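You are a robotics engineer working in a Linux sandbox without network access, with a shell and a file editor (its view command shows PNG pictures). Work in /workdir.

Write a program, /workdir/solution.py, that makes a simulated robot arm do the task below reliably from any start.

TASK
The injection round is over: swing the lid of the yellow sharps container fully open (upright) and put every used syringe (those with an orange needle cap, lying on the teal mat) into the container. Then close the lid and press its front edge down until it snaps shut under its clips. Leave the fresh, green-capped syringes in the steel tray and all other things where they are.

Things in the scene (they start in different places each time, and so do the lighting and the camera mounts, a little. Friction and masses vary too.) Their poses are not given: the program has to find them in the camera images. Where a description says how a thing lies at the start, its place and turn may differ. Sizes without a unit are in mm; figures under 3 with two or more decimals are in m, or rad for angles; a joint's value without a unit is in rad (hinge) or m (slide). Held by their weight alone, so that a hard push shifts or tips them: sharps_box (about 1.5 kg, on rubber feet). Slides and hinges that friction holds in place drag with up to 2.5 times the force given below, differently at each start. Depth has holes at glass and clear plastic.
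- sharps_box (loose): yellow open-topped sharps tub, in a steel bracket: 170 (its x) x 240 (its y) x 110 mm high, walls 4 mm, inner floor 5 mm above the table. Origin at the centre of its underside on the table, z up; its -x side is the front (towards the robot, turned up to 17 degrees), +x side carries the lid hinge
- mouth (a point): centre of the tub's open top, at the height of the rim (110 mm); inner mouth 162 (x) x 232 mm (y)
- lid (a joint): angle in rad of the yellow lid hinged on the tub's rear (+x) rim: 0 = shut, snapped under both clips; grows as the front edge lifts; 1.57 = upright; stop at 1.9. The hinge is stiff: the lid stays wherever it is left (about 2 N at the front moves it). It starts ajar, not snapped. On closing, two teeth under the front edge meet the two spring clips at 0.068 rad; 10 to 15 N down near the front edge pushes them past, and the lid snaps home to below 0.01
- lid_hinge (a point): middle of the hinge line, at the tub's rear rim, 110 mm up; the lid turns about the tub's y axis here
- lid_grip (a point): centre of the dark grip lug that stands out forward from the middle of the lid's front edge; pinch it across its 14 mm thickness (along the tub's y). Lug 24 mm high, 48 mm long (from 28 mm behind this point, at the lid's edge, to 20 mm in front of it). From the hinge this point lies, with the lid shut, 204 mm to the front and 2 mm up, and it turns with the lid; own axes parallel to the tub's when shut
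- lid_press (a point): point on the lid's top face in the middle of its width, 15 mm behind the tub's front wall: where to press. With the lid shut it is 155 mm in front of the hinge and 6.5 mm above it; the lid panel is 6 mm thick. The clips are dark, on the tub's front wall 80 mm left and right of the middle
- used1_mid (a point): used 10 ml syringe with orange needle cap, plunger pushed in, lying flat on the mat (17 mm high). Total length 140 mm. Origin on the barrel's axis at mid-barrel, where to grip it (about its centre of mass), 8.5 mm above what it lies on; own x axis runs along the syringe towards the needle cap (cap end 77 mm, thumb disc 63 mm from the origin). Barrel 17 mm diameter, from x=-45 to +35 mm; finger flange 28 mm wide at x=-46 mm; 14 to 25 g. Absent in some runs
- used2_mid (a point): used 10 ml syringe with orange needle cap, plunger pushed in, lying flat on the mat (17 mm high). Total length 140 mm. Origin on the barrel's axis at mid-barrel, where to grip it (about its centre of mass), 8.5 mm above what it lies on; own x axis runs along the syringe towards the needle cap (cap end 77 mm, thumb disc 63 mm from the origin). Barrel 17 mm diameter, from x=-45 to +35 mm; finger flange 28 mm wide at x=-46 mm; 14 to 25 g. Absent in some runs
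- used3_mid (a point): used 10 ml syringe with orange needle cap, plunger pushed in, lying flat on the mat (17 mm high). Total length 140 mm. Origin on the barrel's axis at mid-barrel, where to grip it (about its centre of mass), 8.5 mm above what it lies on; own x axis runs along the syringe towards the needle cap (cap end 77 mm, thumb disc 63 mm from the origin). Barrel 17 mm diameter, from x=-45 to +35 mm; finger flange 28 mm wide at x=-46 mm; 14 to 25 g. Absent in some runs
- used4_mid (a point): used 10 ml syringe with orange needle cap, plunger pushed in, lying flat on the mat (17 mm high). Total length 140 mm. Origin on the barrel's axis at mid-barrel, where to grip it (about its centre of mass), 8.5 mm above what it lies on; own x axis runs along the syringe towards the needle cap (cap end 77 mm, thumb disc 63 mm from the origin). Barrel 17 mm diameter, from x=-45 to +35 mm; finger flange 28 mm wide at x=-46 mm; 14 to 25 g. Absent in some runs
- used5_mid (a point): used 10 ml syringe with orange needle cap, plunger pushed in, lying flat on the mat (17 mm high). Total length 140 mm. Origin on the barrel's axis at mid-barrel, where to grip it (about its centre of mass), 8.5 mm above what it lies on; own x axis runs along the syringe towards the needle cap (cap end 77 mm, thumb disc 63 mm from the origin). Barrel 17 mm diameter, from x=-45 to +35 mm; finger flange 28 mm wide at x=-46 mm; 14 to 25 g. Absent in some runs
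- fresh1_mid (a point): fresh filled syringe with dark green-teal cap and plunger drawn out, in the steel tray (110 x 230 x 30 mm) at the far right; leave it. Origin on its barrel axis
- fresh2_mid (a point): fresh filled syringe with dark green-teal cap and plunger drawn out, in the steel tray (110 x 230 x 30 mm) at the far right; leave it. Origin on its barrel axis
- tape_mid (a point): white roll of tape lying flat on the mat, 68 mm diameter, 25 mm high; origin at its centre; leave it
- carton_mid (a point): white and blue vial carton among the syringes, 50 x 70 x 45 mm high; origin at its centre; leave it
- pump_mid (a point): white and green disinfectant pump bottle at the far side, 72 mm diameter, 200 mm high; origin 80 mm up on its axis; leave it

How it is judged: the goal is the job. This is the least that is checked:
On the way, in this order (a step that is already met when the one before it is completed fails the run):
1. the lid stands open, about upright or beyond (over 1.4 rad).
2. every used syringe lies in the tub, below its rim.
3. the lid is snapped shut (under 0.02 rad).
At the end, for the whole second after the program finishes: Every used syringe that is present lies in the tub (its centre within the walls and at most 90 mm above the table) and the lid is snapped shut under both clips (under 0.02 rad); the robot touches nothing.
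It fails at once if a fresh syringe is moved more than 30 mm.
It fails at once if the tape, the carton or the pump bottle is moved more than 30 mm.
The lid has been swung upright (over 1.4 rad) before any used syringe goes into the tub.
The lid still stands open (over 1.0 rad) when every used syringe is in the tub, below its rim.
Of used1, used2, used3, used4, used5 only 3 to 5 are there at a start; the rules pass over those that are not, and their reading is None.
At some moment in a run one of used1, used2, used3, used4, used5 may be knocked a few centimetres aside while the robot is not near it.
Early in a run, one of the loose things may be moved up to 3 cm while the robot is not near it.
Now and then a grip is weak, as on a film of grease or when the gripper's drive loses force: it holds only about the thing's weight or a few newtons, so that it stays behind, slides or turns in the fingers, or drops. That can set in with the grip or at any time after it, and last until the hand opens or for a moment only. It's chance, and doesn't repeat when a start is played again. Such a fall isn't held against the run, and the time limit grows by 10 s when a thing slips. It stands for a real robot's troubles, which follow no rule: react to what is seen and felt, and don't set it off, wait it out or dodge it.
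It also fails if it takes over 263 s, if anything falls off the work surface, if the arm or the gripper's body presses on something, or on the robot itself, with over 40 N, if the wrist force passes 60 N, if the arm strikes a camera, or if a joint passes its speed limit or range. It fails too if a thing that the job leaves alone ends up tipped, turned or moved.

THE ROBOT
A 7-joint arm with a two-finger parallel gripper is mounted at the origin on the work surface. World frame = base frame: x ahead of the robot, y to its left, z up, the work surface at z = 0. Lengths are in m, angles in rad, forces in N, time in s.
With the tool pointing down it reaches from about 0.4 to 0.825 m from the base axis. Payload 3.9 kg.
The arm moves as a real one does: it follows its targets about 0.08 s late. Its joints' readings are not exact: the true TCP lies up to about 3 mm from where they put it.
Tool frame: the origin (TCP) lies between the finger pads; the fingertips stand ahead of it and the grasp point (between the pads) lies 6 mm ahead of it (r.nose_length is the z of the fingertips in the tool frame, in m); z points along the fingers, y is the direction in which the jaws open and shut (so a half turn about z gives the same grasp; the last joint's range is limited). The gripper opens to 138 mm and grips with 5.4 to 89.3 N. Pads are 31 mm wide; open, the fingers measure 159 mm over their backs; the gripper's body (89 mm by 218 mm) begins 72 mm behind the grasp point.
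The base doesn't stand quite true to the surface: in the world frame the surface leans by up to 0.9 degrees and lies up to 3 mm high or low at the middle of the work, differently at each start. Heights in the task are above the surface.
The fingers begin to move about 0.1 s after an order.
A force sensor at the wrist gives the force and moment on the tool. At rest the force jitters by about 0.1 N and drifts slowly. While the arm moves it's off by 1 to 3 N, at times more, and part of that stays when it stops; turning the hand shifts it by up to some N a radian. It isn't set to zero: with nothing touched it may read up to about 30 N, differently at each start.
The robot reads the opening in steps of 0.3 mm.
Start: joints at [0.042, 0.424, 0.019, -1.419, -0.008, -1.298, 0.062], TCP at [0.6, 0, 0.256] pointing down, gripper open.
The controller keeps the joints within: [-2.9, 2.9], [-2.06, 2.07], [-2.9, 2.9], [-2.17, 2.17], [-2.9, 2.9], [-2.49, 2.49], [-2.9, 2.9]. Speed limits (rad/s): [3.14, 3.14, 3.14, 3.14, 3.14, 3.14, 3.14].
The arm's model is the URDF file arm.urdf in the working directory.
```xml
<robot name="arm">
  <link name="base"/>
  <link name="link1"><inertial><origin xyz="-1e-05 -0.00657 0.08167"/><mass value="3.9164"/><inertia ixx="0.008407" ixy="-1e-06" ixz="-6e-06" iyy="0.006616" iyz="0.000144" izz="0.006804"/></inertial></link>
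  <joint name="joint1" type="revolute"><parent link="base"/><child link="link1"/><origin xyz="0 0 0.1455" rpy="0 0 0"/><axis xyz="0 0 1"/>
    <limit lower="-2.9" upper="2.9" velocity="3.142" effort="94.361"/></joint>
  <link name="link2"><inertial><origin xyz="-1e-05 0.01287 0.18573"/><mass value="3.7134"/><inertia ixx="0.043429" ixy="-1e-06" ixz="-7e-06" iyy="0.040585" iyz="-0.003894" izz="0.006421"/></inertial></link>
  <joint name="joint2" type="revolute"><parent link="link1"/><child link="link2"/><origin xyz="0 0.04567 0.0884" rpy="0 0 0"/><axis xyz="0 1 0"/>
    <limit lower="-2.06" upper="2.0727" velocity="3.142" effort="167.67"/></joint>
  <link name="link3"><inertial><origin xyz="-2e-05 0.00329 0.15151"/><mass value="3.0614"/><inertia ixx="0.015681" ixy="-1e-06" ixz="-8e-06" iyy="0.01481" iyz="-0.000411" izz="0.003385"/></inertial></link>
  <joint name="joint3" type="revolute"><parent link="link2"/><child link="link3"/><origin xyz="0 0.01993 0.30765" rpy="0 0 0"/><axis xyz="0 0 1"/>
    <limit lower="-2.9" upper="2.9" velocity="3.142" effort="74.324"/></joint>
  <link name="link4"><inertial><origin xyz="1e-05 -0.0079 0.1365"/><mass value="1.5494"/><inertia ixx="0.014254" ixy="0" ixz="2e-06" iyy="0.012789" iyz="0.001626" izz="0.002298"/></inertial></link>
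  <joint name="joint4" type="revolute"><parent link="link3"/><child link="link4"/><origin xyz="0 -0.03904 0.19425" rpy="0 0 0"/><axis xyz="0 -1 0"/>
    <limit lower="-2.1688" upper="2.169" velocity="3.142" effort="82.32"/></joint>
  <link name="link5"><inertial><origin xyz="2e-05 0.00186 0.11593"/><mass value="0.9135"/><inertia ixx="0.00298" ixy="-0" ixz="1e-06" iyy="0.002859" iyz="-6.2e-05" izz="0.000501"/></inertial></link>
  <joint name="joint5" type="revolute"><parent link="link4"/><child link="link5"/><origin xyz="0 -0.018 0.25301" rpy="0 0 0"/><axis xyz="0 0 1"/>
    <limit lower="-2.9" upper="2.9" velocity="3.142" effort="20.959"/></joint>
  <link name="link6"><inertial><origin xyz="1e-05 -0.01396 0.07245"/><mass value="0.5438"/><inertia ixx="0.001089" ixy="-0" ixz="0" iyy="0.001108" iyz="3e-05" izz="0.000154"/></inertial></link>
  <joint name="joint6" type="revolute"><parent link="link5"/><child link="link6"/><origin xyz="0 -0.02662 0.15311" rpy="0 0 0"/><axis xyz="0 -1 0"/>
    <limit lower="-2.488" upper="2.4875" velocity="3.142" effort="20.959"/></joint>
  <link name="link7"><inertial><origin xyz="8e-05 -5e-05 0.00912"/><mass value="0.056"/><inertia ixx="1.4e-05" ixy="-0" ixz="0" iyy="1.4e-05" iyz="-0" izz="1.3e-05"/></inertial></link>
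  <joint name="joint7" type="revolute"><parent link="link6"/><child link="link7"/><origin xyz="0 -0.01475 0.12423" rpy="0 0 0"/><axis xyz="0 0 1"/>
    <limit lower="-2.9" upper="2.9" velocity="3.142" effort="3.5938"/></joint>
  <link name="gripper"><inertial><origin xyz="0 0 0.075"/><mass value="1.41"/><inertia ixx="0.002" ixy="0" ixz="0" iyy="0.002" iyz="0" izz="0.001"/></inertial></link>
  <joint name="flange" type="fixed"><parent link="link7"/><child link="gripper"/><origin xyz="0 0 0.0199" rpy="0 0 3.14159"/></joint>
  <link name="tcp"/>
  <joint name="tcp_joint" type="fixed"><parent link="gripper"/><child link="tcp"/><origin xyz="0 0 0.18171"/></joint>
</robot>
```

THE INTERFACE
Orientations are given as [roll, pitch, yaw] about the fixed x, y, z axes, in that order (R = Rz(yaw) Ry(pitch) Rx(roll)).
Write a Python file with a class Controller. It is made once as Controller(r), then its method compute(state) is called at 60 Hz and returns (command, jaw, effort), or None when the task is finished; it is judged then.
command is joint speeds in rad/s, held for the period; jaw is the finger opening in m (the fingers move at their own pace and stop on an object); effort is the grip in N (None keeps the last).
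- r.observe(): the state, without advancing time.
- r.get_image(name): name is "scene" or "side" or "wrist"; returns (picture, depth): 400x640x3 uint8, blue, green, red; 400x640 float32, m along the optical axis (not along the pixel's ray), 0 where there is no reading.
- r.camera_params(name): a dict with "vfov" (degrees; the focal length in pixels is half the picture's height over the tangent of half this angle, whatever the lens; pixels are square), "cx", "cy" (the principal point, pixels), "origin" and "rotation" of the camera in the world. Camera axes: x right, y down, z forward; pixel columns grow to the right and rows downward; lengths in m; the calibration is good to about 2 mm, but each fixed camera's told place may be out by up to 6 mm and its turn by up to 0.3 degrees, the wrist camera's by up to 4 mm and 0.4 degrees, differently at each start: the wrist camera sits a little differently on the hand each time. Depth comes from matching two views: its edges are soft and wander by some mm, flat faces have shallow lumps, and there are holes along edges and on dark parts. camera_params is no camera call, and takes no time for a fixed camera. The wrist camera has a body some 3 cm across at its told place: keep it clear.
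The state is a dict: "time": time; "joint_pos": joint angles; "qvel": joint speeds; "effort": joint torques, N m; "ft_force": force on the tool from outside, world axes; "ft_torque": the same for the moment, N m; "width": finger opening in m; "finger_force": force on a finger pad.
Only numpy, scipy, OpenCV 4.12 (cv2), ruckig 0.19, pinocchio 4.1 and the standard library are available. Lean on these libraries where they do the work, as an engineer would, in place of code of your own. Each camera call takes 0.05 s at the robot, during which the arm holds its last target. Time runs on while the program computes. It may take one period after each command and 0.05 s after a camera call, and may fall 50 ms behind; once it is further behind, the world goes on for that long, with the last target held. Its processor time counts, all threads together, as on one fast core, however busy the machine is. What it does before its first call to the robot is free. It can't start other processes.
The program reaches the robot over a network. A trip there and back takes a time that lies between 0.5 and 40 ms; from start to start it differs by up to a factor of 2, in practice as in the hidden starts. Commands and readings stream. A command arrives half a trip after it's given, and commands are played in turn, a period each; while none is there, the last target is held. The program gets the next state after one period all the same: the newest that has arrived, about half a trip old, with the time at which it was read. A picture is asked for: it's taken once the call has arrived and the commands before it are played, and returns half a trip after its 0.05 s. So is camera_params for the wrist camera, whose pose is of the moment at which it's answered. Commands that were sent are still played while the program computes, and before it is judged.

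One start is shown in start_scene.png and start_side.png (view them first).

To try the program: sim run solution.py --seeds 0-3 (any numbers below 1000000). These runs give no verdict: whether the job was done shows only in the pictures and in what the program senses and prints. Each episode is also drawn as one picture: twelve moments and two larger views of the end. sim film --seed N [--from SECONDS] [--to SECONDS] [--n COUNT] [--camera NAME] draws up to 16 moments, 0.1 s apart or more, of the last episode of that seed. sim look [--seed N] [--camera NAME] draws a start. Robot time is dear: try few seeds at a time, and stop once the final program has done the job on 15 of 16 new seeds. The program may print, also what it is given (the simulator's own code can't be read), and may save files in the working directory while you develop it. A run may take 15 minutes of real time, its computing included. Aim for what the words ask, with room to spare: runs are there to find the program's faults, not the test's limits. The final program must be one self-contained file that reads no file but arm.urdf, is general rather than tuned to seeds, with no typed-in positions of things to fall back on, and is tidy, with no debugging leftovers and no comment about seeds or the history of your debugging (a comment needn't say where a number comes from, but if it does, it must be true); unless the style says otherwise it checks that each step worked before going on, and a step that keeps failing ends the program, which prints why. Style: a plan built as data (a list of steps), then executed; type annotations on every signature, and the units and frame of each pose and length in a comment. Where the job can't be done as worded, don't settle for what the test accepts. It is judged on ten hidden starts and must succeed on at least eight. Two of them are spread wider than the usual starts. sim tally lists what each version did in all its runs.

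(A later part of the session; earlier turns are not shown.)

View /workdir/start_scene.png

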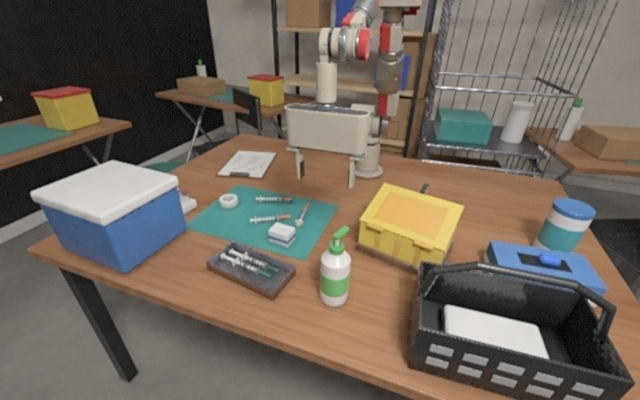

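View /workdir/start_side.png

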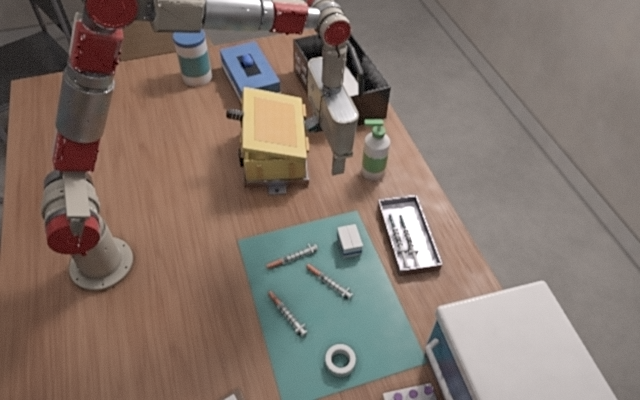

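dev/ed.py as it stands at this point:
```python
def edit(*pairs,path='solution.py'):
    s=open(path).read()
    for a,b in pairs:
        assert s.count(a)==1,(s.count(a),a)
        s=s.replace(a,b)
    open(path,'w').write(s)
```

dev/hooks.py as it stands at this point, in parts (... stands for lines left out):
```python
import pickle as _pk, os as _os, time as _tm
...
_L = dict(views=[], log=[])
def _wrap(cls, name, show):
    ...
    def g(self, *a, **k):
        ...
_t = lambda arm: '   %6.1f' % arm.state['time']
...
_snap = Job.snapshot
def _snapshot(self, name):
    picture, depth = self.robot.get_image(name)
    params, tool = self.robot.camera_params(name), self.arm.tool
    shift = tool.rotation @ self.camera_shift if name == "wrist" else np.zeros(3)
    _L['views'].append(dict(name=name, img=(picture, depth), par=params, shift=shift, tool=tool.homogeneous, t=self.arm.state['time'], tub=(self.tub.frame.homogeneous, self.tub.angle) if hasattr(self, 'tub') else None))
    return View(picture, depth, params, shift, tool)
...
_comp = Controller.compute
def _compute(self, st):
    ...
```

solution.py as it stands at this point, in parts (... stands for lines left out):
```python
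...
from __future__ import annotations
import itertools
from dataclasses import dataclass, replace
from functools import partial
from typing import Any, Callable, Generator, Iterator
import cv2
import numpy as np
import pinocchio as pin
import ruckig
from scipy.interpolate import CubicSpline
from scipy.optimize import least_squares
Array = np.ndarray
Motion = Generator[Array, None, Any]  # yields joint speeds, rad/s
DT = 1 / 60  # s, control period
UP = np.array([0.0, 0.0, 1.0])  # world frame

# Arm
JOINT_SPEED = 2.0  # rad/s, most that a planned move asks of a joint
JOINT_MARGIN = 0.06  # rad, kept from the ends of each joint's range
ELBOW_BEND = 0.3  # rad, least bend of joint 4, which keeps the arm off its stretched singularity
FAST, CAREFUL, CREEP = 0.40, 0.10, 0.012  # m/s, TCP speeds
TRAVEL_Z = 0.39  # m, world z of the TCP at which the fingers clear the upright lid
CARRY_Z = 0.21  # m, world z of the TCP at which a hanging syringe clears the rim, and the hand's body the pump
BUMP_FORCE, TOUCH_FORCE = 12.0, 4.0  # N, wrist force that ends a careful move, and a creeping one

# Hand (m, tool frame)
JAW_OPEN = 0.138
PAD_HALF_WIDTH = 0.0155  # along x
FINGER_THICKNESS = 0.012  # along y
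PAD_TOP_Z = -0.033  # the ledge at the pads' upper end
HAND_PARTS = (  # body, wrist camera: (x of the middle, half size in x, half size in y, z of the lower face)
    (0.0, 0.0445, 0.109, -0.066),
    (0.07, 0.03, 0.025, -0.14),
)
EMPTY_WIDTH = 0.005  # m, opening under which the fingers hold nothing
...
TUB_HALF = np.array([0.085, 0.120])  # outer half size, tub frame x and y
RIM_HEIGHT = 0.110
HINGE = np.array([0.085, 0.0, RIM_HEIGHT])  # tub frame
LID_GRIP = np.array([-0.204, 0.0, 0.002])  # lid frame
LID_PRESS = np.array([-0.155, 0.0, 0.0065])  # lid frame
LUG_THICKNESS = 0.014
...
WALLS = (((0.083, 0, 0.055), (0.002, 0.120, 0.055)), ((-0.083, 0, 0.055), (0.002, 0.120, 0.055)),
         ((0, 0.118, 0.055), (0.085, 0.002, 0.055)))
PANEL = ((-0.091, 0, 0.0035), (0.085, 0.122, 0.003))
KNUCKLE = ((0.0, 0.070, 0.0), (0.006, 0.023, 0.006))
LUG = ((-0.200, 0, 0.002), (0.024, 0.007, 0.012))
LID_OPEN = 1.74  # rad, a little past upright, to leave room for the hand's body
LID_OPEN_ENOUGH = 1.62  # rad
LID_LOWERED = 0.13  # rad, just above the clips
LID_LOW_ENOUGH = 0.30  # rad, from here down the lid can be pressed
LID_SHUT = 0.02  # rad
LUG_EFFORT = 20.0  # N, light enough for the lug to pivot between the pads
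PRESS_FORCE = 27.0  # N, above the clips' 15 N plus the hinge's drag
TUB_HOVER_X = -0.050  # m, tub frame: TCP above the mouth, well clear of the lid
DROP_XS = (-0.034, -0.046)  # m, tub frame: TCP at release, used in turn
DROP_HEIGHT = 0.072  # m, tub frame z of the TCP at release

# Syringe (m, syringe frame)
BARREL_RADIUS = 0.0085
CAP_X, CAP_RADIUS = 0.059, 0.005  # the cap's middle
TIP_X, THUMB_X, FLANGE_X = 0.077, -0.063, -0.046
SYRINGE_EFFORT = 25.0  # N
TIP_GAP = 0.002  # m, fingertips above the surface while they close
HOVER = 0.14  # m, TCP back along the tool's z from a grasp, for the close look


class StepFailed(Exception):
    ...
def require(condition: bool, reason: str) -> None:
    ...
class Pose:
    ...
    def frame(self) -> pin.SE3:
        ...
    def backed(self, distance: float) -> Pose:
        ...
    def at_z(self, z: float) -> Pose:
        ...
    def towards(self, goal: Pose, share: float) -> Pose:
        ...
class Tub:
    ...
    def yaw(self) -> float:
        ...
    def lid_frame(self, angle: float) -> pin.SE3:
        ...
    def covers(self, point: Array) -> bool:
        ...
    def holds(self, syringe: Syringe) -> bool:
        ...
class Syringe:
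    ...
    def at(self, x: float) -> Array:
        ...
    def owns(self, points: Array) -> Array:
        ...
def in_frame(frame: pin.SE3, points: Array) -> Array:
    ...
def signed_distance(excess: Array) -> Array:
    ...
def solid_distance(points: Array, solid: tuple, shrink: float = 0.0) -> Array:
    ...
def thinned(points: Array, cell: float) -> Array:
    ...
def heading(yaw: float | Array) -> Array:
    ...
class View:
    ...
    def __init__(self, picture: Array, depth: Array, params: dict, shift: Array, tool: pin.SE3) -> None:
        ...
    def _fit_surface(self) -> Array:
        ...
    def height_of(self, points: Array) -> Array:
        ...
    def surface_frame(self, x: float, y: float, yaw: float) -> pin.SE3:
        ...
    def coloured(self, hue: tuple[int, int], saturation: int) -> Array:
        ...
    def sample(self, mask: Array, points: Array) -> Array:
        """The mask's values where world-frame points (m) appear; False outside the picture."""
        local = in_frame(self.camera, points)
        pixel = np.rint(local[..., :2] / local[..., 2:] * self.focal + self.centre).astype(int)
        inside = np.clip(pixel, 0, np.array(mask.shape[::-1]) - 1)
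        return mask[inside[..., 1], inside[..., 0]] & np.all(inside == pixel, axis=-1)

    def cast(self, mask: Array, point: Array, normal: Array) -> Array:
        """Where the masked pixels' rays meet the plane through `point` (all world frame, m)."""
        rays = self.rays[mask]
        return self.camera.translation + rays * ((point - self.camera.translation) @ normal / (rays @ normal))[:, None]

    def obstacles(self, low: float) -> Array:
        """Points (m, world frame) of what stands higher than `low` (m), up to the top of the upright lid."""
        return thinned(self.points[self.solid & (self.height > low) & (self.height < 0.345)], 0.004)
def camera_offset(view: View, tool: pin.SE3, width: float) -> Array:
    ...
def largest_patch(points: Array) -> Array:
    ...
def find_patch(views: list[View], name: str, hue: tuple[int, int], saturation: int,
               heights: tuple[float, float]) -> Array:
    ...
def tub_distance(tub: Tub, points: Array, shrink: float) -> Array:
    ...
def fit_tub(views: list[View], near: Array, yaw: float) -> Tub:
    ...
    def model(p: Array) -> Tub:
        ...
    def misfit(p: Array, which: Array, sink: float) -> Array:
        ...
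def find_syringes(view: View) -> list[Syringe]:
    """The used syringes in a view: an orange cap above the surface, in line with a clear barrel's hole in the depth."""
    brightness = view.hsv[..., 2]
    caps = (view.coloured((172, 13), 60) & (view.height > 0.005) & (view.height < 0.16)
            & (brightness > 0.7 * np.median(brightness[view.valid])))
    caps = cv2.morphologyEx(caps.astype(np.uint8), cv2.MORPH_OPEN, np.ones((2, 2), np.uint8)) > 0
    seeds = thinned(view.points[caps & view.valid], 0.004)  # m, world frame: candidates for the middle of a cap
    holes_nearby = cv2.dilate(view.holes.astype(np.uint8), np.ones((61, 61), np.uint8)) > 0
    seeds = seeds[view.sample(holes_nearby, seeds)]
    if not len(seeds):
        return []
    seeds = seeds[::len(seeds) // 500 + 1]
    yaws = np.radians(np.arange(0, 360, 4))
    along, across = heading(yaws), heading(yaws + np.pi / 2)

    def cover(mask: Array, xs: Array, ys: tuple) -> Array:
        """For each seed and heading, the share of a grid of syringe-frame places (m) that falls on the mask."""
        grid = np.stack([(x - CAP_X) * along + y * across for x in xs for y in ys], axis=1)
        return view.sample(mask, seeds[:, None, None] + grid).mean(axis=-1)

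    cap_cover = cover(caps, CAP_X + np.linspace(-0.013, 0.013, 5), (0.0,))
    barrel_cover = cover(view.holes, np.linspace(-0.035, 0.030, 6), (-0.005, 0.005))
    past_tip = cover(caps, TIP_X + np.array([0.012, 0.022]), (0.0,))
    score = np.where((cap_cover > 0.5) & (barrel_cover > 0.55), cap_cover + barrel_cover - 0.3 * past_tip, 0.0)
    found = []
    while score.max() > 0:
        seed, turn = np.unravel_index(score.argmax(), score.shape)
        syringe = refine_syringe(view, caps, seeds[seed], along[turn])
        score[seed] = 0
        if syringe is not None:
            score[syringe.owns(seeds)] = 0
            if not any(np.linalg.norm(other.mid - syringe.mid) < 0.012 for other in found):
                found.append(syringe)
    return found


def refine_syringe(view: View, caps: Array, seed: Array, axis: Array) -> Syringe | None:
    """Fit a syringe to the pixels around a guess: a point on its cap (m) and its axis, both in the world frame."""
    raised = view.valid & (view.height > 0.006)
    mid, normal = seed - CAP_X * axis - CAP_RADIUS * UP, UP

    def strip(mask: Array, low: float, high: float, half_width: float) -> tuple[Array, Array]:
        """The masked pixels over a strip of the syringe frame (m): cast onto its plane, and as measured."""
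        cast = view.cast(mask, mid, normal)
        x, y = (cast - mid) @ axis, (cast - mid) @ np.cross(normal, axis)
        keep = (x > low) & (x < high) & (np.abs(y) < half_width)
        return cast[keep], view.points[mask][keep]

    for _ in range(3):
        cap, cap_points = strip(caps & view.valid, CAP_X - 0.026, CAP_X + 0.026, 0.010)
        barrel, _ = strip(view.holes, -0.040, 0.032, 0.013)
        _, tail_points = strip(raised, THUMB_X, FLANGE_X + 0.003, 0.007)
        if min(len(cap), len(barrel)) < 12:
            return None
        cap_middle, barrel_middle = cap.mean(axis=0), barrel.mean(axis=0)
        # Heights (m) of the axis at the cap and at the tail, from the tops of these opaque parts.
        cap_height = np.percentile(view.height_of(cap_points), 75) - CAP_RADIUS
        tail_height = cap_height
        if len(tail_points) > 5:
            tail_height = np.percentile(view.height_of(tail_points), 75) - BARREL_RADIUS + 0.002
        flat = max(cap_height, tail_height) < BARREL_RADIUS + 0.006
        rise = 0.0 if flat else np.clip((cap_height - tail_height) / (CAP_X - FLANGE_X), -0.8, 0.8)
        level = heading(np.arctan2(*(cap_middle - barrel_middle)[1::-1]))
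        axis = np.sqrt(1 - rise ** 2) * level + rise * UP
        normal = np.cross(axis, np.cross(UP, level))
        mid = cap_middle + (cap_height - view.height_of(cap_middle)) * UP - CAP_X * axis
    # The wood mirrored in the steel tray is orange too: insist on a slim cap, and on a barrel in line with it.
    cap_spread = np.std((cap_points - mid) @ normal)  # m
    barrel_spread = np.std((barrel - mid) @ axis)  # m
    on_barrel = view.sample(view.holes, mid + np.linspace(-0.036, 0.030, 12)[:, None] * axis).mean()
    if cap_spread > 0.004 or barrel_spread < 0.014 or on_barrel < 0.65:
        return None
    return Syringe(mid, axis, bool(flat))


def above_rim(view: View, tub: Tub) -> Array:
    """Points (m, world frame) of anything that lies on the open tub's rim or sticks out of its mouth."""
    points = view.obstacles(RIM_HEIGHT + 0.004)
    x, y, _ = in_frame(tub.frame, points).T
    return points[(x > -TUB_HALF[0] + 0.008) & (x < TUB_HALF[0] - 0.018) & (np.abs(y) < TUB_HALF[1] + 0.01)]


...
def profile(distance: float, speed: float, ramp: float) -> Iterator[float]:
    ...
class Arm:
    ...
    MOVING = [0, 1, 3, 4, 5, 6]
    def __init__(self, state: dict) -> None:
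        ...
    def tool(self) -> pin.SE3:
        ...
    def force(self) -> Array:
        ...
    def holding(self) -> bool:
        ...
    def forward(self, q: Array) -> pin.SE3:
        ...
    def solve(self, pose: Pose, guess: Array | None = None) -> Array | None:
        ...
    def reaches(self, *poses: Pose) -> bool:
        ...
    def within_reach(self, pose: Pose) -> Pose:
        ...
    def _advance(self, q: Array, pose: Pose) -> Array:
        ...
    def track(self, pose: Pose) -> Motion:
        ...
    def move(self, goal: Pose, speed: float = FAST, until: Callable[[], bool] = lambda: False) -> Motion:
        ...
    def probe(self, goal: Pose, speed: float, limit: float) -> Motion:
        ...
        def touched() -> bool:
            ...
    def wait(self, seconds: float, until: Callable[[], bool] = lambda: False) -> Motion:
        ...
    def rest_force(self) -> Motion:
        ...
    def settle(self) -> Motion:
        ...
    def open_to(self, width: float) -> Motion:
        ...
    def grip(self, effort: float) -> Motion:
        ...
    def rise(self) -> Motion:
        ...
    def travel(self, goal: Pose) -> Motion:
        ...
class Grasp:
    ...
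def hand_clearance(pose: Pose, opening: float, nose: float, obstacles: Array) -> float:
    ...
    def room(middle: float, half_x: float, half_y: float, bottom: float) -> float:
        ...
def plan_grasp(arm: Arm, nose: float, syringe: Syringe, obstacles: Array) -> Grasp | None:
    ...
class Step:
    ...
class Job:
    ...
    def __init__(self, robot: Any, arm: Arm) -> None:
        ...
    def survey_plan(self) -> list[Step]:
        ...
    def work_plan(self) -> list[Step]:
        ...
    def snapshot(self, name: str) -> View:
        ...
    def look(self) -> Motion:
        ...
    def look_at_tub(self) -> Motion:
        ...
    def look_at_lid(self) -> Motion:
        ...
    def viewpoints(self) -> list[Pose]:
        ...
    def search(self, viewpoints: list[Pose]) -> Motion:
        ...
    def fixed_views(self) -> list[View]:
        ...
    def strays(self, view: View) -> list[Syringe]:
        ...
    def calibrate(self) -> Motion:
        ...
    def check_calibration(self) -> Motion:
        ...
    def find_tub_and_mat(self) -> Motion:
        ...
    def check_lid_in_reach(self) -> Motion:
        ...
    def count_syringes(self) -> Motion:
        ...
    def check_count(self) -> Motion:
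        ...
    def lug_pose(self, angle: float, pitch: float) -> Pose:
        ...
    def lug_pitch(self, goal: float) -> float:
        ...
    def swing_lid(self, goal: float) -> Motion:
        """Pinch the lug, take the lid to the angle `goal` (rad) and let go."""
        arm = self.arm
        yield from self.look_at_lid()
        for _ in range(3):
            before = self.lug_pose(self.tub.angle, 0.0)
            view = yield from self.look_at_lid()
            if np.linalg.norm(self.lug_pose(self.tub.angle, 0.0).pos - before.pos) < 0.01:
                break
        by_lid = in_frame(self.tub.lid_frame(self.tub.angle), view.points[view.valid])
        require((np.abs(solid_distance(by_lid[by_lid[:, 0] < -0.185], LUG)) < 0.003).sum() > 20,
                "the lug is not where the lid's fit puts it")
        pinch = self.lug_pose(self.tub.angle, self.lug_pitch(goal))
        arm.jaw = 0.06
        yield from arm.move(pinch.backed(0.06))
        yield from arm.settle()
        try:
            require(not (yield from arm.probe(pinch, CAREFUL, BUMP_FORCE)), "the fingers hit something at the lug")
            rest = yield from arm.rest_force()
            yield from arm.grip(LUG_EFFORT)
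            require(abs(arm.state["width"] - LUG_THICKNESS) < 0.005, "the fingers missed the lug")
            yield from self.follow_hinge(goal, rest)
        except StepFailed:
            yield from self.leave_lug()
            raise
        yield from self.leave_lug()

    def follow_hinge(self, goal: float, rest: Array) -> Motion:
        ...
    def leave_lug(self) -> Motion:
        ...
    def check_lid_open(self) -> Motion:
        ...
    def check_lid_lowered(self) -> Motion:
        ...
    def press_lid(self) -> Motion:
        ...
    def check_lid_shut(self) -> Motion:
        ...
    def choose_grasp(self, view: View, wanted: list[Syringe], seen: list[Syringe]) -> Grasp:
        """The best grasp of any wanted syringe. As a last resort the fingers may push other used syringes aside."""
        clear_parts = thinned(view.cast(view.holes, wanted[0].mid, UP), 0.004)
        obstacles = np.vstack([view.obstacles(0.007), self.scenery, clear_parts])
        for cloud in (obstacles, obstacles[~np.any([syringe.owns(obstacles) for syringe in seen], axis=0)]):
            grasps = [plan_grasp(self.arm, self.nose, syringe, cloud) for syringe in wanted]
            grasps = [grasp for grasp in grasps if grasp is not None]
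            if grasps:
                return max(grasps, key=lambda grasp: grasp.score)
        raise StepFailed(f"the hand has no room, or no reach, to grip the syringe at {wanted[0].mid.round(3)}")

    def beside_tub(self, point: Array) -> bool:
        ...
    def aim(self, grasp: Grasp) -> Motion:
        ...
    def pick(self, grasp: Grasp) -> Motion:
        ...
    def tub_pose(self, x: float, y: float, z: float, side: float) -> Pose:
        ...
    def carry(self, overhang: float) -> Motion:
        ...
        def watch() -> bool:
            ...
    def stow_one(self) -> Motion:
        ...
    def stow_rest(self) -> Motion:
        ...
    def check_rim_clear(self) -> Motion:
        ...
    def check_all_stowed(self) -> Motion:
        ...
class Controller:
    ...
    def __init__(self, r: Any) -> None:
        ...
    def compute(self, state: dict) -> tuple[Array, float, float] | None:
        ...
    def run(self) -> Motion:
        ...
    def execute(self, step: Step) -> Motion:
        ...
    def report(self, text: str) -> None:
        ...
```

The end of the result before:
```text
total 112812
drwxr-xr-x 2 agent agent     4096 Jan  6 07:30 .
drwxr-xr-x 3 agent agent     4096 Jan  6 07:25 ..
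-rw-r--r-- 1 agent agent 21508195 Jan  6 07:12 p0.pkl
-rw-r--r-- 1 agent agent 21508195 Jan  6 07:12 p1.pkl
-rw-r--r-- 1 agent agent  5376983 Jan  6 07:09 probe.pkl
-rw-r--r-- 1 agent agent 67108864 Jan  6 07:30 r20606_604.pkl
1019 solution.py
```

```bash
cd /workdir; export OMP_NUM_THREADS=1 OPENBLAS_NUM_THREADS=1; python - <<'E'
s=open('solution.py').read()
a=s.index("    if cap_spread > 0.004"); b=s.index("    return Syringe(mid, axis, bool(flat))")
s=s[:a]+'''    h=(cap_points-mid)@normal; m=caps&view.valid; c=view.cast(m,mid,normal); k=(abs((c-mid)@axis-CAP_X)<.018)&(abs((c-mid)@np.cross(normal,axis))<.01)
    B=np.column_stack([(barrel-mid)@axis,(barrel-mid)@np.cross(normal,axis)])
    print('F',mid[:2].round(2),'std %.1f iqr %.1f bsp %.1f %.1f skew %.2f on %.2f'%(cap_spread*1e3,1e3*np.subtract(*np.percentile(h,[75,25])),barrel_spread*1e3,B[:,1].std()*1e3,np.polyfit(*B.T,1)[0],on_barrel),np.median(view.hsv[m][k],0),np.median(view.hsv[...,2][view.valid]),'cap %.1f %.1f'%(((cap-mid)@axis).std()*1e3,((cap-mid)@np.cross(normal,axis)).std()*1e3), 'dh %.1f'%(1e3*(cap_height-tail_height)))
'''+s[b:]
open('/tmp/x/solution.py','w').write(s.replace('brightness > 0.7','brightness > 0.5'))
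E
python /tmp/x/t.py | grep -E '^(F|view)'
```

```text
view 0.06082476800000003
F [ 0.45 -0.29] std 3.0 iqr 3.9 bsp 20.9 4.9 skew 0.01 on 1.00 [  7.  94. 183.] 159.0 cap 10.9 2.8 dh 1.3
F [ 0.42 -0.2 ] std 3.9 iqr 4.7 bsp 20.8 5.0 skew 0.02 on 1.00 [  7.   95.  172.5] 159.0 cap 10.4 3.2 dh 2.0
F [ 0.56 -0.4 ] std 4.0 iqr 4.4 bsp 20.9 5.2 skew -0.03 on 1.00 [  7.  100.5 192.5] 159.0 cap 11.3 3.0 dh -0.1
F [ 0.59 -0.11] std 3.5 iqr 3.3 bsp 20.8 5.0 skew 0.02 on 1.00 [  7.  94. 184.] 159.0 cap 10.9 3.0 dh 1.6
F [ 0.74 -0.12] std 6.0 iqr 9.9 bsp 18.6 7.2 skew -0.25 on 0.58 [ 11. 113.  85.] 159.0 cap 14.0 6.0 dh 3.5
F [ 0.75 -0.13] std 6.9 iqr 11.9 bsp 18.7 7.3 skew 0.25 on 0.58 [ 11. 110.  93.] 159.0 cap 13.3 5.6 dh 4.7
F [ 0.75 -0.1 ] std 7.2 iqr 12.7 bsp 14.9 7.1 skew 0.32 on 0.50 [ 11. 113.  90.] 159.0 cap 12.0 5.9 dh 4.0
view 5 0.226721234
F [ 0.45 -0.28] std 12.1 iqr 2.6 bsp 20.9 5.0 skew 0.01 on 1.00 [  7. 116. 182.] 154.0 cap 11.2 2.9 dh -0.4
F [ 0.42 -0.19] std 3.1 iqr 2.7 bsp 20.8 4.9 skew 0.01 on 1.00 [  7.  116.  194.5] 154.0 cap 12.0 2.9 dh -0.6
F [ 0.56 -0.4 ] std 3.4 iqr 3.1 bsp 20.7 5.7 skew -0.02 on 1.00 [  7. 118. 202.] 154.0 cap 11.8 3.4 dh 0.2
F [ 0.59 -0.11] std 2.9 iqr 2.5 bsp 20.8 5.1 skew 0.01 on 1.00 [  7.  108.  185.5] 154.0 cap 11.6 2.9 dh -0.2
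F [ 0.45 -0.28] std 12.1 iqr 2.6 bsp 20.9 5.0 skew 0.01 on 1.00 [  7. 116. 182.] 154.0 cap 11.2 2.9 dh -0.4
F [ 0.45 -0.28] std 12.1 iqr 2.6 bsp 20.9 5.0 skew 0.01 on 1.00 [  7. 116. 182.] 154.0 cap 11.2 2.9 dh -0.4
F [ 0.45 -0.28] std 12.1 iqr 2.6 bsp 20.8 5.0 skew 0.01 on 1.00 [  7. 116. 182.] 154.0 cap 11.2 2.9 dh 0.8
F [ 0.45 -0.28] std 12.1 iqr 2.6 bsp 20.8 5.0 skew 0.01 on 1.00 [  7. 116. 182.] 154.0 cap 11.2 2.9 dh 0.5
view 6 0.2548122340000001
F [ 0.45 -0.28] std 4.8 iqr 7.6 bsp 20.8 5.1 skew -0.04 on 1.00 [  7. 112. 164.] 152.0 cap 11.4 2.8 dh 0.4
F [ 0.42 -0.19] std 3.9 iqr 3.0 bsp 20.8 4.9 skew 0.02 on 1.00 [  7. 121. 188.] 152.0 cap 12.5 3.0 dh -0.3
F [ 0.6  -0.11] std 3.7 iqr 2.7 bsp 20.8 4.9 skew 0.01 on 1.00 [  6.  107.5 185. ] 152.0 cap 11.7 2.9 dh -0.4
F [ 0.57 -0.4 ] std 3.0 iqr 3.5 bsp 18.4 6.2 skew 0.04 on 0.92 [  7. 113. 194.] 152.0 cap 6.7 1.9 dh 1.5
F [ 0.74 -0.14] std 6.4 iqr 10.8 bsp 17.1 6.6 skew 0.19 on 0.75 [ 11. 111. 105.] 152.0 cap 14.3 5.0 dh 7.9
F [ 0.74 -0.1 ] std 5.8 iqr 9.4 bsp 12.4 6.8 skew 0.19 on 0.67 [ 11. 110. 105.] 152.0 cap 13.4 5.3 dh 0.0
F [ 0.77 -0.12] std 5.8 iqr 10.1 bsp 18.1 7.5 skew -0.08 on 0.50 [ 11. 110. 101.] 152.0 cap 5.1 4.4 dh 0.0
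F [ 0.77 -0.13] std 5.9 iqr 10.2 bsp 20.6 7.4 skew -0.08 on 0.67 [ 11. 109. 101.] 152.0 cap 5.8 4.3 dh 9.9
F [ 0.45 -0.28] std 4.8 iqr 7.6 bsp 20.8 5.1 skew -0.04 on 1.00 [  7. 112. 164.] 152.0 cap 11.4 2.8 dh -0.9
F [ 0.77 -0.15] std 6.2 iqr 11.3 bsp 14.8 7.2 skew 0.05 on 0.58 [ 12. 109. 105.] 152.0 cap 6.4 5.8 dh 0.0
F [ 0.77 -0.14] std 5.9 iqr 10.3 bsp 17.9 7.5 skew -0.01 on 0.42 [ 12. 109. 102.] 152.0 cap 7.3 5.8 dh 0.0
F [ 0.77 -0.09] std 6.2 iqr 10.5 bsp 11.5 7.2 skew -0.03 on 0.42 [ 12. 109. 105.] 152.0 cap 5.3 5.7 dh 0.0
view 7 0.3304369460000003
F [ 0.45 -0.28] std 3.9 iqr 2.8 bsp 20.7 5.0 skew 0.02 on 1.00 [  7. 121. 192.] 164.0 cap 12.1 3.0 dh 0.3
F [ 0.42 -0.19] std 3.3 iqr 2.3 bsp 20.9 4.9 skew -0.02 on 1.00 [  7. 116. 198.] 164.0 cap 12.0 3.0 dh -0.2
F [ 0.59 -0.11] std 2.5 iqr 1.9 bsp 24.1 5.2 skew -0.03 on 0.67 [  7.  94. 196.] 164.0 cap 11.1 2.9 dh 0.7
F [ 0.74 -0.12] std 7.1 iqr 11.4 bsp 18.2 7.0 skew -0.19 on 0.83 [ 11. 112. 104.] 164.0 cap 13.9 5.3 dh 9.7
F [ 0.74 -0.12] std 6.7 iqr 11.1 bsp 18.9 6.9 skew 0.22 on 0.83 [ 12. 106. 115.] 164.0 cap 13.9 5.2 dh 8.1
F [ 0.74 -0.1 ] std 10.0 iqr 11.5 bsp 16.8 7.5 skew -0.05 on 0.58 [ 11. 114. 104.] 164.0 cap 11.2 4.8 dh 7.1
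F [ 0.76 -0.14] std 6.5 iqr 11.2 bsp 17.5 7.1 skew 0.04 on 0.58 [ 11. 108. 111.] 164.0 cap 8.2 5.8 dh 0.0
F [ 0.75 -0.11] std 6.5 iqr 11.4 bsp 21.8 7.3 skew 0.01 on 0.83 [ 11. 113. 104.] 164.0 cap 10.7 5.8 dh 0.0
F [ 0.77 -0.1 ] std 6.7 iqr 11.8 bsp 17.9 7.2 skew -0.01 on 0.67 [ 11. 107. 114.] 164.0 cap 7.3 5.7 dh 0.0
F [ 0.76 -0.13] std 7.1 iqr 12.1 bsp 20.8 7.2 skew 0.00 on 0.75 [ 11. 109. 105.] 164.0 cap 9.7 5.7 dh 5.9
F [ 0.76 -0.12] std 6.7 iqr 11.5 bsp 20.1 7.4 skew 0.04 on 0.58 [ 12. 106. 115.] 164.0 cap 7.8 5.7 dh 0.0
F [ 0.74 -0.12] std 6.1 iqr 10.1 bsp 18.6 7.0 skew -0.20 on 0.75 [ 11. 112. 104.] 164.0 cap 13.1 5.1 dh 2.3
F [ 0.74 -0.11] std 6.2 iqr 10.1 bsp 18.0 6.7 skew -0.22 on 0.83 [ 11.  113.5 104. ] 164.0 cap 13.8 5.0 dh 2.1
F [ 0.76 -0.14] std 7.0 iqr 12.1 bsp 17.0 7.0 skew 0.05 on 0.50 [ 11. 108. 109.] 164.0 cap 11.2 5.9 dh 7.3
F [ 0.77 -0.1 ] std 6.8 iqr 11.6 bsp 13.2 7.4 skew 0.03 on 0.67 [ 11. 108. 114.] 164.0 cap 5.6 5.6 dh 11.0
F [ 0.77 -0.15] std 6.8 iqr 11.0 bsp 14.4 7.3 skew -0.00 on 0.67 [ 11. 108. 116.] 164.0 cap 5.5 5.7 dh 12.5
F [ 0.76 -0.14] std 6.9 iqr 11.9 bsp 19.0 7.2 skew -0.06 on 0.67 [ 12. 107. 114.] 164.0 cap 10.0 5.6 dh 0.0
F [ 0.74 -0.11] std 6.1 iqr 10.0 bsp 18.3 6.6 skew -0.22 on 0.83 [ 11. 113. 104.] 164.0 cap 13.6 4.9 dh 2.4
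F [ 0.74 -0.12] std 6.2 iqr 9.7 bsp 18.1 6.3 skew -0.20 on 0.83 [ 11. 111. 104.] 164.0 cap 13.0 4.7 dh 3.2
F [ 0.76 -0.14] std 6.9 iqr 11.8 bsp 17.7 7.4 skew -0.07 on 0.58 [ 12. 107. 114.] 164.0 cap 9.9 5.6 dh 0.0
view 8 0.43429169099999987
view 0.022075329999999838
F [ 0.47 -0.37] std 3.6 iqr 3.5 bsp 20.7 4.9 skew 0.02 on 1.00 [  7.  83. 177.] 165.0 cap 10.5 2.7 dh -0.1
F [ 0.48 -0.17] std 4.6 iqr 7.3 bsp 20.8 5.0 skew 0.03 on 1.00 [  7.   86.5 191.5] 165.0 cap 10.9 2.9 dh 1.4
F [ 0.53 -0.21] std 3.2 iqr 2.9 bsp 20.7 5.0 skew 0.02 on 1.00 [  7.  84. 199.] 165.0 cap 10.6 3.0 dh 0.6
F [ 0.64 -0.28] std 3.2 iqr 3.8 bsp 20.8 4.8 skew 0.02 on 1.00 [  7.   87.5 184.5] 165.0 cap 11.3 2.7 dh 0.9
F [ 0.58 -0.09] std 4.4 iqr 5.1 bsp 20.8 5.0 skew 0.03 on 1.00 [  7.  91. 194.] 165.0 cap 11.4 2.9 dh 0.6
view 5 0.21524333600000034
F [ 0.47 -0.37] std 2.4 iqr 2.1 bsp 20.5 5.3 skew 0.01 on 1.00 [  7. 103. 181.] 154.0 cap 11.2 2.7 dh -0.5
F [ 0.48 -0.16] std 3.1 iqr 2.5 bsp 20.8 5.0 skew 0.02 on 1.00 [  7.  104.  201.5] 154.0 cap 11.9 3.0 dh -0.0
F [ 0.53 -0.21] std 2.7 iqr 2.3 bsp 20.7 5.0 skew 0.01 on 1.00 [  7. 103. 204.] 154.0 cap 11.7 2.9 dh -0.5
F [ 0.64 -0.27] std 2.8 iqr 2.6 bsp 20.8 4.9 skew 0.01 on 1.00 [  7. 110. 179.] 154.0 cap 11.9 2.9 dh -0.1
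F [ 0.58 -0.09] std 3.1 iqr 2.7 bsp 20.8 5.4 skew 0.02 on 1.00 [  7. 111. 201.] 154.0 cap 11.9 3.1 dh -0.1
view 6 0.1531935639999995
F [ 0.48 -0.17] std 3.6 iqr 2.8 bsp 20.8 5.0 skew 0.02 on 1.00 [  7. 105. 200.] 156.0 cap 12.0 2.9 dh -0.1
F [ 0.53 -0.21] std 3.6 iqr 2.9 bsp 20.7 5.0 skew 0.02 on 1.00 [  7. 104. 197.] 156.0 cap 11.9 3.0 dh -0.7
F [ 0.64 -0.28] std 3.2 iqr 2.2 bsp 20.7 5.1 skew -0.02 on 1.00 [  7. 106. 190.] 156.0 cap 11.4 3.1 dh -0.2
F [ 0.58 -0.09] std 3.1 iqr 2.4 bsp 20.8 5.0 skew 0.01 on 1.00 [  7. 109. 205.] 156.0 cap 11.9 2.9 dh -0.4
view 7 0.12256822400000011
F [ 0.48 -0.17] std 3.1 iqr 2.2 bsp 20.8 5.0 skew -0.01 on 1.00 [  7. 104. 203.] 152.0 cap 11.8 2.8 dh -0.1
F [ 0.53 -0.21] std 3.1 iqr 2.3 bsp 20.8 5.0 skew -0.02 on 1.00 [  7. 106. 202.] 152.0 cap 11.6 2.9 dh 0.4
F [ 0.64 -0.27] std 3.5 iqr 2.8 bsp 20.7 5.0 skew 0.02 on 1.00 [  6. 110. 171.] 152.0 cap 10.3 3.0 dh 1.1
F [ 0.58 -0.09] std 2.3 iqr 2.4 bsp 18.2 5.6 skew -0.04 on 0.58 [  7. 114. 203.] 152.0 cap 11.6 3.2 dh 0.2
view 8 0.12950632799999973
```

```bash
cd /workdir; cat > /tmp/e.py <<'E'
import sys; sys.path.insert(0,'dev')
from ed import edit
s=open('solution.py').read()
a=s.index("    found = []\n    while score.max()"); b=s.index("def above_rim")
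edit((s[a:b],'''    raised = view.valid & (view.height > 0.006) & holes_nearby
    parts = tuple(np.flatnonzero(mask) for mask in (caps & view.valid, view.holes, raised))
    found = []
    while score.max() > 0:
        seed, turn = np.unravel_index(score.argmax(), score.shape)
        syringe = refine_syringe(view, parts, seeds[seed], along[turn])
        score[np.linalg.norm(seeds - seeds[seed], axis=1) < 0.006] = 0
        if syringe is not None:
            score[syringe.owns(seeds)] = 0
            if not any(np.linalg.norm(other.mid - syringe.mid) < 0.012 for other in found):
                found.append(syringe)
    return found


def refine_syringe(view: View, parts: tuple[Array, ...], seed: Array, axis: Array) -> Syringe | None:
    """Fit a syringe to the pixels around a guess: a point on its cap (m) and its axis, both in the world frame.

    `parts` are the flat indices of the pixels that are orange, that are holes, and that stand above the surface.
    """
    caps, holes, raised = parts
    mid, normal = seed - CAP_X * axis - CAP_RADIUS * UP, UP

    def strip(pixels: Array, low: float, high: float, half_width: float) -> tuple[Array, Array]:
        """Of the pixels over a strip of the syringe frame (m): their x and y in it (m), and their heights (m)."""
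        places = (view.cast(pixels, mid, normal) - mid) @ np.column_stack([axis, np.cross(normal, axis)])
        keep = (places[:, 0] > low) & (places[:, 0] < high) & (np.abs(places[:, 1]) < half_width)
        return places[keep], view.height.flat[pixels[keep]]

    for _ in range(4):
        cap, cap_heights = strip(caps, CAP_X - 0.026, CAP_X + 0.026, 0.010)
        barrel, _ = strip(holes, -0.040, 0.032, 0.013)
        _, tail_heights = strip(raised, THUMB_X, FLANGE_X + 0.003, 0.007)
        if min(len(cap), len(barrel)) < 12:
            return None
        cap_middle, barrel_middle = (mid + places.mean(axis=0) @ np.array([axis, np.cross(normal, axis)])
                                     for places in (cap, barrel))
        # Heights (m) of the axis at the cap and at the tail, from the tops of these opaque parts.
        cap_height = np.percentile(cap_heights, 75) - CAP_RADIUS
        tail_height = np.percentile(tail_heights, 75) - BARREL_RADIUS + 0.002 if len(tail_heights) > 5 else cap_height
        flat = max(cap_height, tail_height) < BARREL_RADIUS + 0.006
        rise = 0.0 if flat else np.clip((cap_height - tail_height) / (CAP_X - FLANGE_X), -0.8, 0.8)
        level = heading(np.arctan2(*(cap_middle - barrel_middle)[1::-1]))
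        axis = np.sqrt(1 - rise ** 2) * level + rise * UP
        normal = np.cross(axis, np.cross(UP, level))
        mid = cap_middle + (cap_height - view.height_of(cap_middle)) * UP - CAP_X * axis
    # The wood mirrored in the steel tray is orange too: insist on a slim shape, and on a barrel in line with the cap.
    slim = cap[:, 1].std() < 0.004 or barrel[:, 1].std() < 0.0058
    in_line = barrel[:, 0].std() > 0.016 and abs(np.polyfit(*barrel.T, 1)[0]) < 0.12
    return Syringe(mid, axis, bool(flat)) if slim and in_line else None


'''),
('''    def cast(self, mask: Array, point: Array, normal: Array) -> Array:
        """Where the masked pixels' rays meet the plane through `point` (all world frame, m)."""
        rays = self.rays[mask]''','''    def cast(self, pixels: Array, point: Array, normal: Array) -> Array:
        """Where the rays of pixels (flat indices) meet the plane through `point` (all world frame, m)."""
        rays = self.rays.reshape(-1, 3)[pixels]'''),
("view.cast(view.holes, wanted","view.cast(np.flatnonzero(view.holes), wanted"),
("CAP_X, CAP_RADIUS = 0.059","CAP_X, CAP_RADIUS = 0.058"),
("        yield from self.look_at_lid()\n        for _ in range(3):","        for _ in range(3):"),
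("before.pos) < 0.01:","before.pos) < 0.015:"),
("FAST, CAREFUL, CREEP = 0.40, 0.10, 0.012","FAST, CAREFUL, CREEP = 0.45, 0.10, 0.018"),
)
s=open('dev/hooks.py').read()
edit(("img=(picture, depth)","img=(cv2.imencode('.jpg',picture,[1,97])[1], cv2.imencode('.png',(np.minimum(depth,6)*1e4).astype(np.uint16))[1]) if name=='wrist' or len(_L['views'])<9 else None"),path='dev/hooks.py')
E
python /tmp/e.py; export OMP_NUM_THREADS=1 OPENBLAS_NUM_THREADS=1; python dev/t1.py | grep -v Pose | grep -E '^(view|  )'; cat solution.py dev/hooks.py > dev/dbg.py; time sim run dev/dbg.py --seeds 2-5
```

```text
view 0.05030838600000004
view 5 0.07557262400000009
    [ 0.5577 -0.4046  0.002 ] -166.3 0.0 True
    [ 0.4485 -0.2861  0.004 ] -120.2 0.0 True
    [ 0.4163 -0.1958  0.0047] 13.5 0.0 True
    [ 0.5929 -0.1114  0.0045] 19.1 0.0 True
view 6 0.07631862099999998
    [ 0.5582 -0.4024  0.0032] -166.9 0.0 True
    [ 0.4488 -0.2847  0.0041] -120.0 0.0 True
    [ 0.4189 -0.1935  0.0048] 14.3 0.0 True
    [ 0.5955 -0.1085  0.0053] 20.0 0.0 True
view 7 0.0690516000000001
    [ 0.5712 -0.3987  0.0032] -169.8 0.0 True
    [ 0.4501 -0.283   0.0028] -117.6 0.0 True
    [ 0.4207 -0.1924  0.0048] 13.9 0.0 True
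    [ 0.5973 -0.1075  0.0061] 19.6 0.0 True
view 8 0.11122882600000006
    [ 0.4487 -0.2837  0.0045] -120.9 0.0 True
    [ 0.4181 -0.1933  0.0056] 16.1 0.0 True
    [ 0.5951 -0.1087  0.0056] 22.1 0.0 True
view 0.022245689000000013
view 5 0.11279590399999995
    [ 0.4694 -0.3716  0.0093] -94.8 0.0 True
    [ 0.6402 -0.2773  0.0068] -104.7 0.0 True
    [ 0.5263 -0.2066  0.0075] 19.2 0.0 True
    [ 0.4794 -0.1662  0.0081] 8.7 0.0 True
    [ 0.5822 -0.0908  0.0063] -14.1 0.0 True
view 6 0.07697219500000019
    [ 0.471  -0.3715  0.0093] -93.9 0.0 True
    [ 0.6419 -0.2757  0.0064] -103.8 0.0 True
    [ 0.5287 -0.2051  0.0072] 20.3 0.0 True
    [ 0.4819 -0.1648  0.0079] 9.6 0.0 True
    [ 0.5837 -0.0893  0.0063] -13.1 0.0 True
view 7 0.0634703459999999
    [ 0.6412 -0.2777  0.0066] -102.1 0.0 True
    [ 0.529  -0.2063  0.0071] 19.9 0.0 True
    [ 0.4827 -0.1662  0.0079] 9.7 0.0 True
    [ 0.585  -0.0913  0.0058] -12.7 0.0 True
view 8 0.06205678400000014
    [ 0.6445 -0.273   0.0069] -104.4 0.0 True
    [ 0.5302 -0.206   0.0077] 21.8 0.0 True
    [ 0.4835 -0.1658  0.008 ] 11.3 0.0 True
    [ 0.5852 -0.0903  0.0065] -11.4 0.0 True
seed 2: ran (149.74 s, 5.0 s of it while the program computed)
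  peaks (forces smoothed over 0.04 s; joint_speed as a share of its limit): {'wrist_N': 26.81, 'joint_speed': 0.63}
  printed:
    shift [ 0.0044 -0.0005  0.0001]
    [   0.8 s] calibrate the wrist camera: ok
    [   3.3 s] find the container and the mat: ok
    [   5.8 s] count the used syringes: ok
          9.3 tub [ 0.4679  0.2171 -0.0005] -0.241 lid 0.302
         12.5 grip 0.013886 19.99974205887206
         18.5 tub [ 0.4699  0.217  -0.0015] -0.247 lid 1.719
    [  18.5 s] open the lid: ok
         23.7 grasp [ 0.42   -0.1918  0.0157] 0.24 0.00 open 0.041 score 0.0080 True
         28.1 touch 4.0 above goal 0.0064
         28.8 grip 0.016506000000000003 30.710942461446393
         33.9 tub [ 0.4707  0.2193 -0.0005] -0.242 lid 1.724
         39.1 tub [ 0.4708  0.2193 -0.0006] -0.242 lid 1.723
    [  39.1 s] stow syringe 1 of 4: ok
         44.8 grasp [ 0.5568 -0.401   0.0128] 0.23 0.00 open 0.041 score 0.0080 True
         49.8 touch 4.0 above goal 0.0068
         50.4 grip 0.016506000000000003 27.21947236414053
         56.1 tub [ 0.4712  0.2217 -0.0007] -0.242 lid 1.723
         61.2 tub [ 0.4707  0.2193 -0.0007] -0.242 lid 1.723
    [  61.2 s] stow syringe 2 of 4: ok
         68.5 grasp [ 0.567  -0.0722  0.0172] 0.60 0.00 open 0.041 score 0.0080 True
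         73.0 touch 4.0 above goal 0.0061
         73.6 grip 0.016506000000000003 28.956274719457724
         79.3 tub [ 0.4706  0.2194 -0.0007] -0.243 lid 1.722
         84.5 tub [ 0.4707  0.2193 -0.0007] -0.242 lid 1.724
    [  84.5 s] stow syringe 3 of 4: ok
         91.0 grasp [ 0.4493 -0.2823  0.0141] 1.07 0.00 open 0.041 score 0.0080 True
         96.0 touch 4.0 above goal 0.0068
         96.7 grip 0.016506000000000003 31.9521985849633
        102.0 tub [ 0.4708  0.2198 -0.0007] -0.242 lid 1.722
        107.4 tub [ 0.4705  0.2194 -0.0007] -0.242 lid 1.723
    [ 107.4 s] stow syringe 4 of 4: ok
        124.6 tub [ 0.4706  0.2192 -0.0008] -0.242 lid 1.724
    [ 124.6 s] stow any that is left: ok
        128.1 tub [ 0.4701  0.2173 -0.0014] -0.244 lid 1.718
        131.3 grip 0.013886 20.002900063991547
        137.9 tub [ 0.475   0.2166 -0.0004] -0.249 lid 0.143
    [ 137.9 s] lower the lid: ok
        147.8 tub [ 0.4743  0.2173 -0.0005] -0.243 lid 0.003
    [ 147.8 s] press the lid shut: ok
    [ 147.8 s] done: 4 syringes stowed, lid at 0.003 rad
    saved dev/data/r20965_168.pkl
seed 3: ran (132.58 s, 4.25 s of it while the program computed)
  peaks (forces smoothed over 0.04 s; joint_speed as a share of its limit): {'wrist_N': 25.89, 'joint_speed': 0.65}
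  printed:
    shift [0.0011 0.0005 0.0017]
    [   0.8 s] calibrate the wrist camera: ok
    [   3.4 s] find the container and the mat: ok
    [   5.8 s] count the used syringes: ok
          9.2 tub [ 0.5478  0.2022 -0.0032] 0.053 lid 0.114
         12.5 grip 0.013886 20.00028605521038
         19.3 tub [ 0.543   0.201  -0.0032] 0.052 lid 1.732
    [  19.3 s] open the lid: ok
         24.6 grasp [ 0.5686 -0.3286  0.0147] -1.14 0.00 open 0.041 score 0.0080 True
         29.8 touch 4.0 above goal 0.0059
         30.4 grip 0.016506000000000003 27.39458279858809
         35.7 tub [ 0.5453  0.202  -0.0034] 0.057 lid 1.738
         41.0 tub [ 0.5463  0.2026 -0.0022] 0.056 lid 1.742
    [  41.0 s] stow syringe 1 of 3: ok
         47.0 grasp [ 0.5737 -0.2131  0.0158] -0.53 0.00 open 0.041 score 0.0073 True
         51.8 touch 4.0 above goal 0.0053
         52.5 grip 0.016768 26.920431976461714
         57.8 tub [ 0.5453  0.201  -0.0034] 0.057 lid 1.738
         63.0 tub [ 0.5461  0.2025 -0.0027] 0.056 lid 1.741
    [  63.0 s] stow syringe 2 of 3: ok
         75.6 grasp [ 0.4147 -0.0152  0.0177] -1.52 0.30 open 0.051 score 0.0006 True
         80.3 touch 4.0 above goal 0.0037
         81.1 grip 0.016506000000000003 25.04620519260243
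         86.8 tub [ 0.5459  0.2027 -0.0021] 0.057 lid 1.745
         91.9 tub [ 0.5459  0.2025 -0.0029] 0.056 lid 1.740
    [  91.9 s] stow syringe 3 of 3: ok
        107.6 tub [ 0.5454  0.2026 -0.0034] 0.056 lid 1.739
    [ 107.6 s] stow any that is left: ok
        110.8 tub [ 0.5431  0.201  -0.0033] 0.053 lid 1.730
        114.0 grip 0.013886 19.999771387174405
        120.6 tub [ 0.5476  0.2048 -0.0032] 0.054 lid 0.152
    [ 120.6 s] lower the lid: ok
        130.6 tub [ 0.5478  0.2025 -0.0032] 0.063 lid -0.001
    [ 130.6 s] press the lid shut: ok
    [ 130.6 s] done: 3 syringes stowed, lid at -0.001 rad
    saved dev/data/r20944_2008.pkl
seed 4: ran (153.52 s, 3.99 s of it while the program computed)
  peaks (forces smoothed over 0.04 s; joint_speed as a share of its limit): {'wrist_N': 26.41, 'joint_speed': 0.64}
  printed:
    shift [ 0.0006  0.0005 -0.0026]
    [   0.8 s] calibrate the wrist camera: ok
    [   3.3 s] find the container and the mat: ok
    [   5.6 s] count the used syringes: ok
          9.2 tub [0.5328 0.2522 0.0004] -0.237 lid 0.302
         10.2 tub [0.533  0.2523 0.0005] -0.240 lid 0.301
         13.4 grip 0.013886 19.99987266091921
         19.6 tub [0.5296 0.2508 0.0006] -0.239 lid 1.711
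    [  19.6 s] open the lid: ok
         25.6 grasp [ 0.6128 -0.0964  0.0215] 0.67 0.00 open 0.041 score 0.0080 True
         30.7 touch 4.0 above goal 0.0052
         31.3 grip 0.016506000000000003 28.5117078577332
         36.7 tub [0.5305 0.2524 0.0005] -0.236 lid 1.750
         42.2 tub [0.5302 0.252  0.0008] -0.236 lid 1.752
    [  42.2 s] stow syringe 1 of 4: ok
         48.3 grasp [ 0.4256 -0.2388  0.0239] -0.75 0.00 open 0.041 score 0.0080 True
         53.5 touch 4.0 above goal 0.0053
         54.2 grip 0.016506000000000003 26.58049384862352
         60.0 tub [0.5316 0.2526 0.0002] -0.237 lid 1.748
         65.2 tub [0.5319 0.2524 0.0004] -0.238 lid 1.750
    [  65.2 s] stow syringe 2 of 4: ok
         71.8 grasp [ 0.5151 -0.1659  0.0218] -0.82 0.00 open 0.041 score 0.0080 True
         76.8 touch 4.0 above goal 0.0062
         77.5 grip 0.016506000000000003 25.605848586235425
         83.2 tub [0.5317 0.2523 0.0003] -0.238 lid 1.749
         88.4 tub [0.5318 0.2529 0.0006] -0.236 lid 1.751
    [  88.4 s] stow syringe 3 of 4: ok
         95.3 grasp [ 0.521  -0.3143  0.0261] 1.32 -0.30 open 0.041 score 0.0050 True
        100.1 touch 4.0 above goal 0.0046
        100.7 grip 0.016506000000000003 26.999009399687566
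        106.3 tub [0.5305 0.2529 0.0002] -0.236 lid 1.748
        111.5 tub [0.5298 0.2529 0.0002] -0.235 lid 1.750
    [ 111.5 s] stow syringe 4 of 4: ok
        127.0 tub [0.5298 0.2523 0.0001] -0.236 lid 1.749
    [ 127.0 s] stow any that is left: ok
        130.7 tub [0.5303 0.2498 0.0005] -0.241 lid 1.711
        134.2 grip 0.013886 20.000141635537148
        140.9 tub [0.5348 0.2524 0.0005] -0.246 lid 0.171
    [ 140.9 s] lower the lid: ok
        151.5 tub [0.5345 0.2525 0.0005] -0.238 lid 0.000
    [ 151.5 s] press the lid shut: ok
    [ 151.5 s] done: 4 syringes stowed, lid at 0.000 rad
    saved dev/data/r20965_5048.pkl
seed 5: ran (124.52 s, 2.93 s of it while the program computed)
  peaks (forces smoothed over 0.04 s; joint_speed as a share of its limit): {'wrist_N': 26.57, 'joint_speed': 0.65}
  printed:
    shift [-0.0014 -0.0005 -0.0014]
    [   0.8 s] calibrate the wrist camera: ok
    [   3.3 s] find the container and the mat: ok
    [   5.8 s] count the used syringes: ok
          9.2 tub [0.4755 0.1942 0.0002] -0.232 lid 0.336
         12.3 grip 0.013886 20.000013316621335
         18.3 tub [ 0.4711  0.1933 -0.0005] -0.235 lid 1.720
    [  18.3 s] open the lid: ok
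         23.4 grasp [ 0.5016 -0.18    0.0153] 0.50 0.00 open 0.041 score 0.0080 True
         27.9 touch 4.0 above goal 0.0066
         28.6 grip 0.016506000000000003 30.358902647640207
         33.8 tub [0.4718 0.1956 0.0001] -0.231 lid 1.754
         39.0 tub [0.472  0.1951 0.0009] -0.230 lid 1.757
    [  39.0 s] stow syringe 1 of 3: ok
         45.1 grasp [ 0.5808 -0.1178  0.0166] -1.00 0.00 open 0.041 score 0.0080 True
         49.6 touch 4.0 above goal 0.0056
         50.3 grip 0.016506000000000003 28.154646308848896
         55.5 tub [0.4725 0.194  0.0007] -0.232 lid 1.756
         60.9 tub [0.4731 0.1943 0.0012] -0.232 lid 1.758
    [  60.9 s] stow syringe 2 of 3: ok
         66.9 grasp [ 0.6589 -0.3154  0.0137] -1.28 0.00 open 0.041 score 0.0080 True
         71.6 touch 4.0 above goal 0.0055
         72.2 grip 0.016506000000000003 28.781301006246522
         77.8 tub [0.4722 0.1936 0.0008] -0.231 lid 1.757
         83.1 tub [0.4729 0.1943 0.0009] -0.232 lid 1.757
    [  83.1 s] stow syringe 3 of 3: ok
         99.4 tub [0.4716 0.1954 0.0002] -0.231 lid 1.754
    [  99.4 s] stow any that is left: ok
        102.8 tub [ 0.4715  0.1935 -0.0003] -0.231 lid 1.726
        106.2 grip 0.013886 20.00013178680092
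        112.8 tub [0.4763 0.1939 0.0004] -0.235 lid 0.161
    [ 112.8 s] lower the lid: ok
        122.6 tub [0.4755 0.1937 0.0002] -0.231 lid 0.001
    [ 122.6 s] press the lid shut: ok
    [ 122.6 s] done: 3 syringes stowed, lid at 0.001 rad
    saved dev/data/r20922_929.pkl
seed 2 drawn, picture: /workdir/pics/film_8_2.png
seed 3 drawn, picture: /workdir/pics/film_8_3.png
seed 4 drawn, picture: /workdir/pics/film_8_4.png
seed 5 drawn, picture: /workdir/pics/film_8_5.png
4 run

real	3m7.710s
user	0m0.031s
sys	0m0.000s
```

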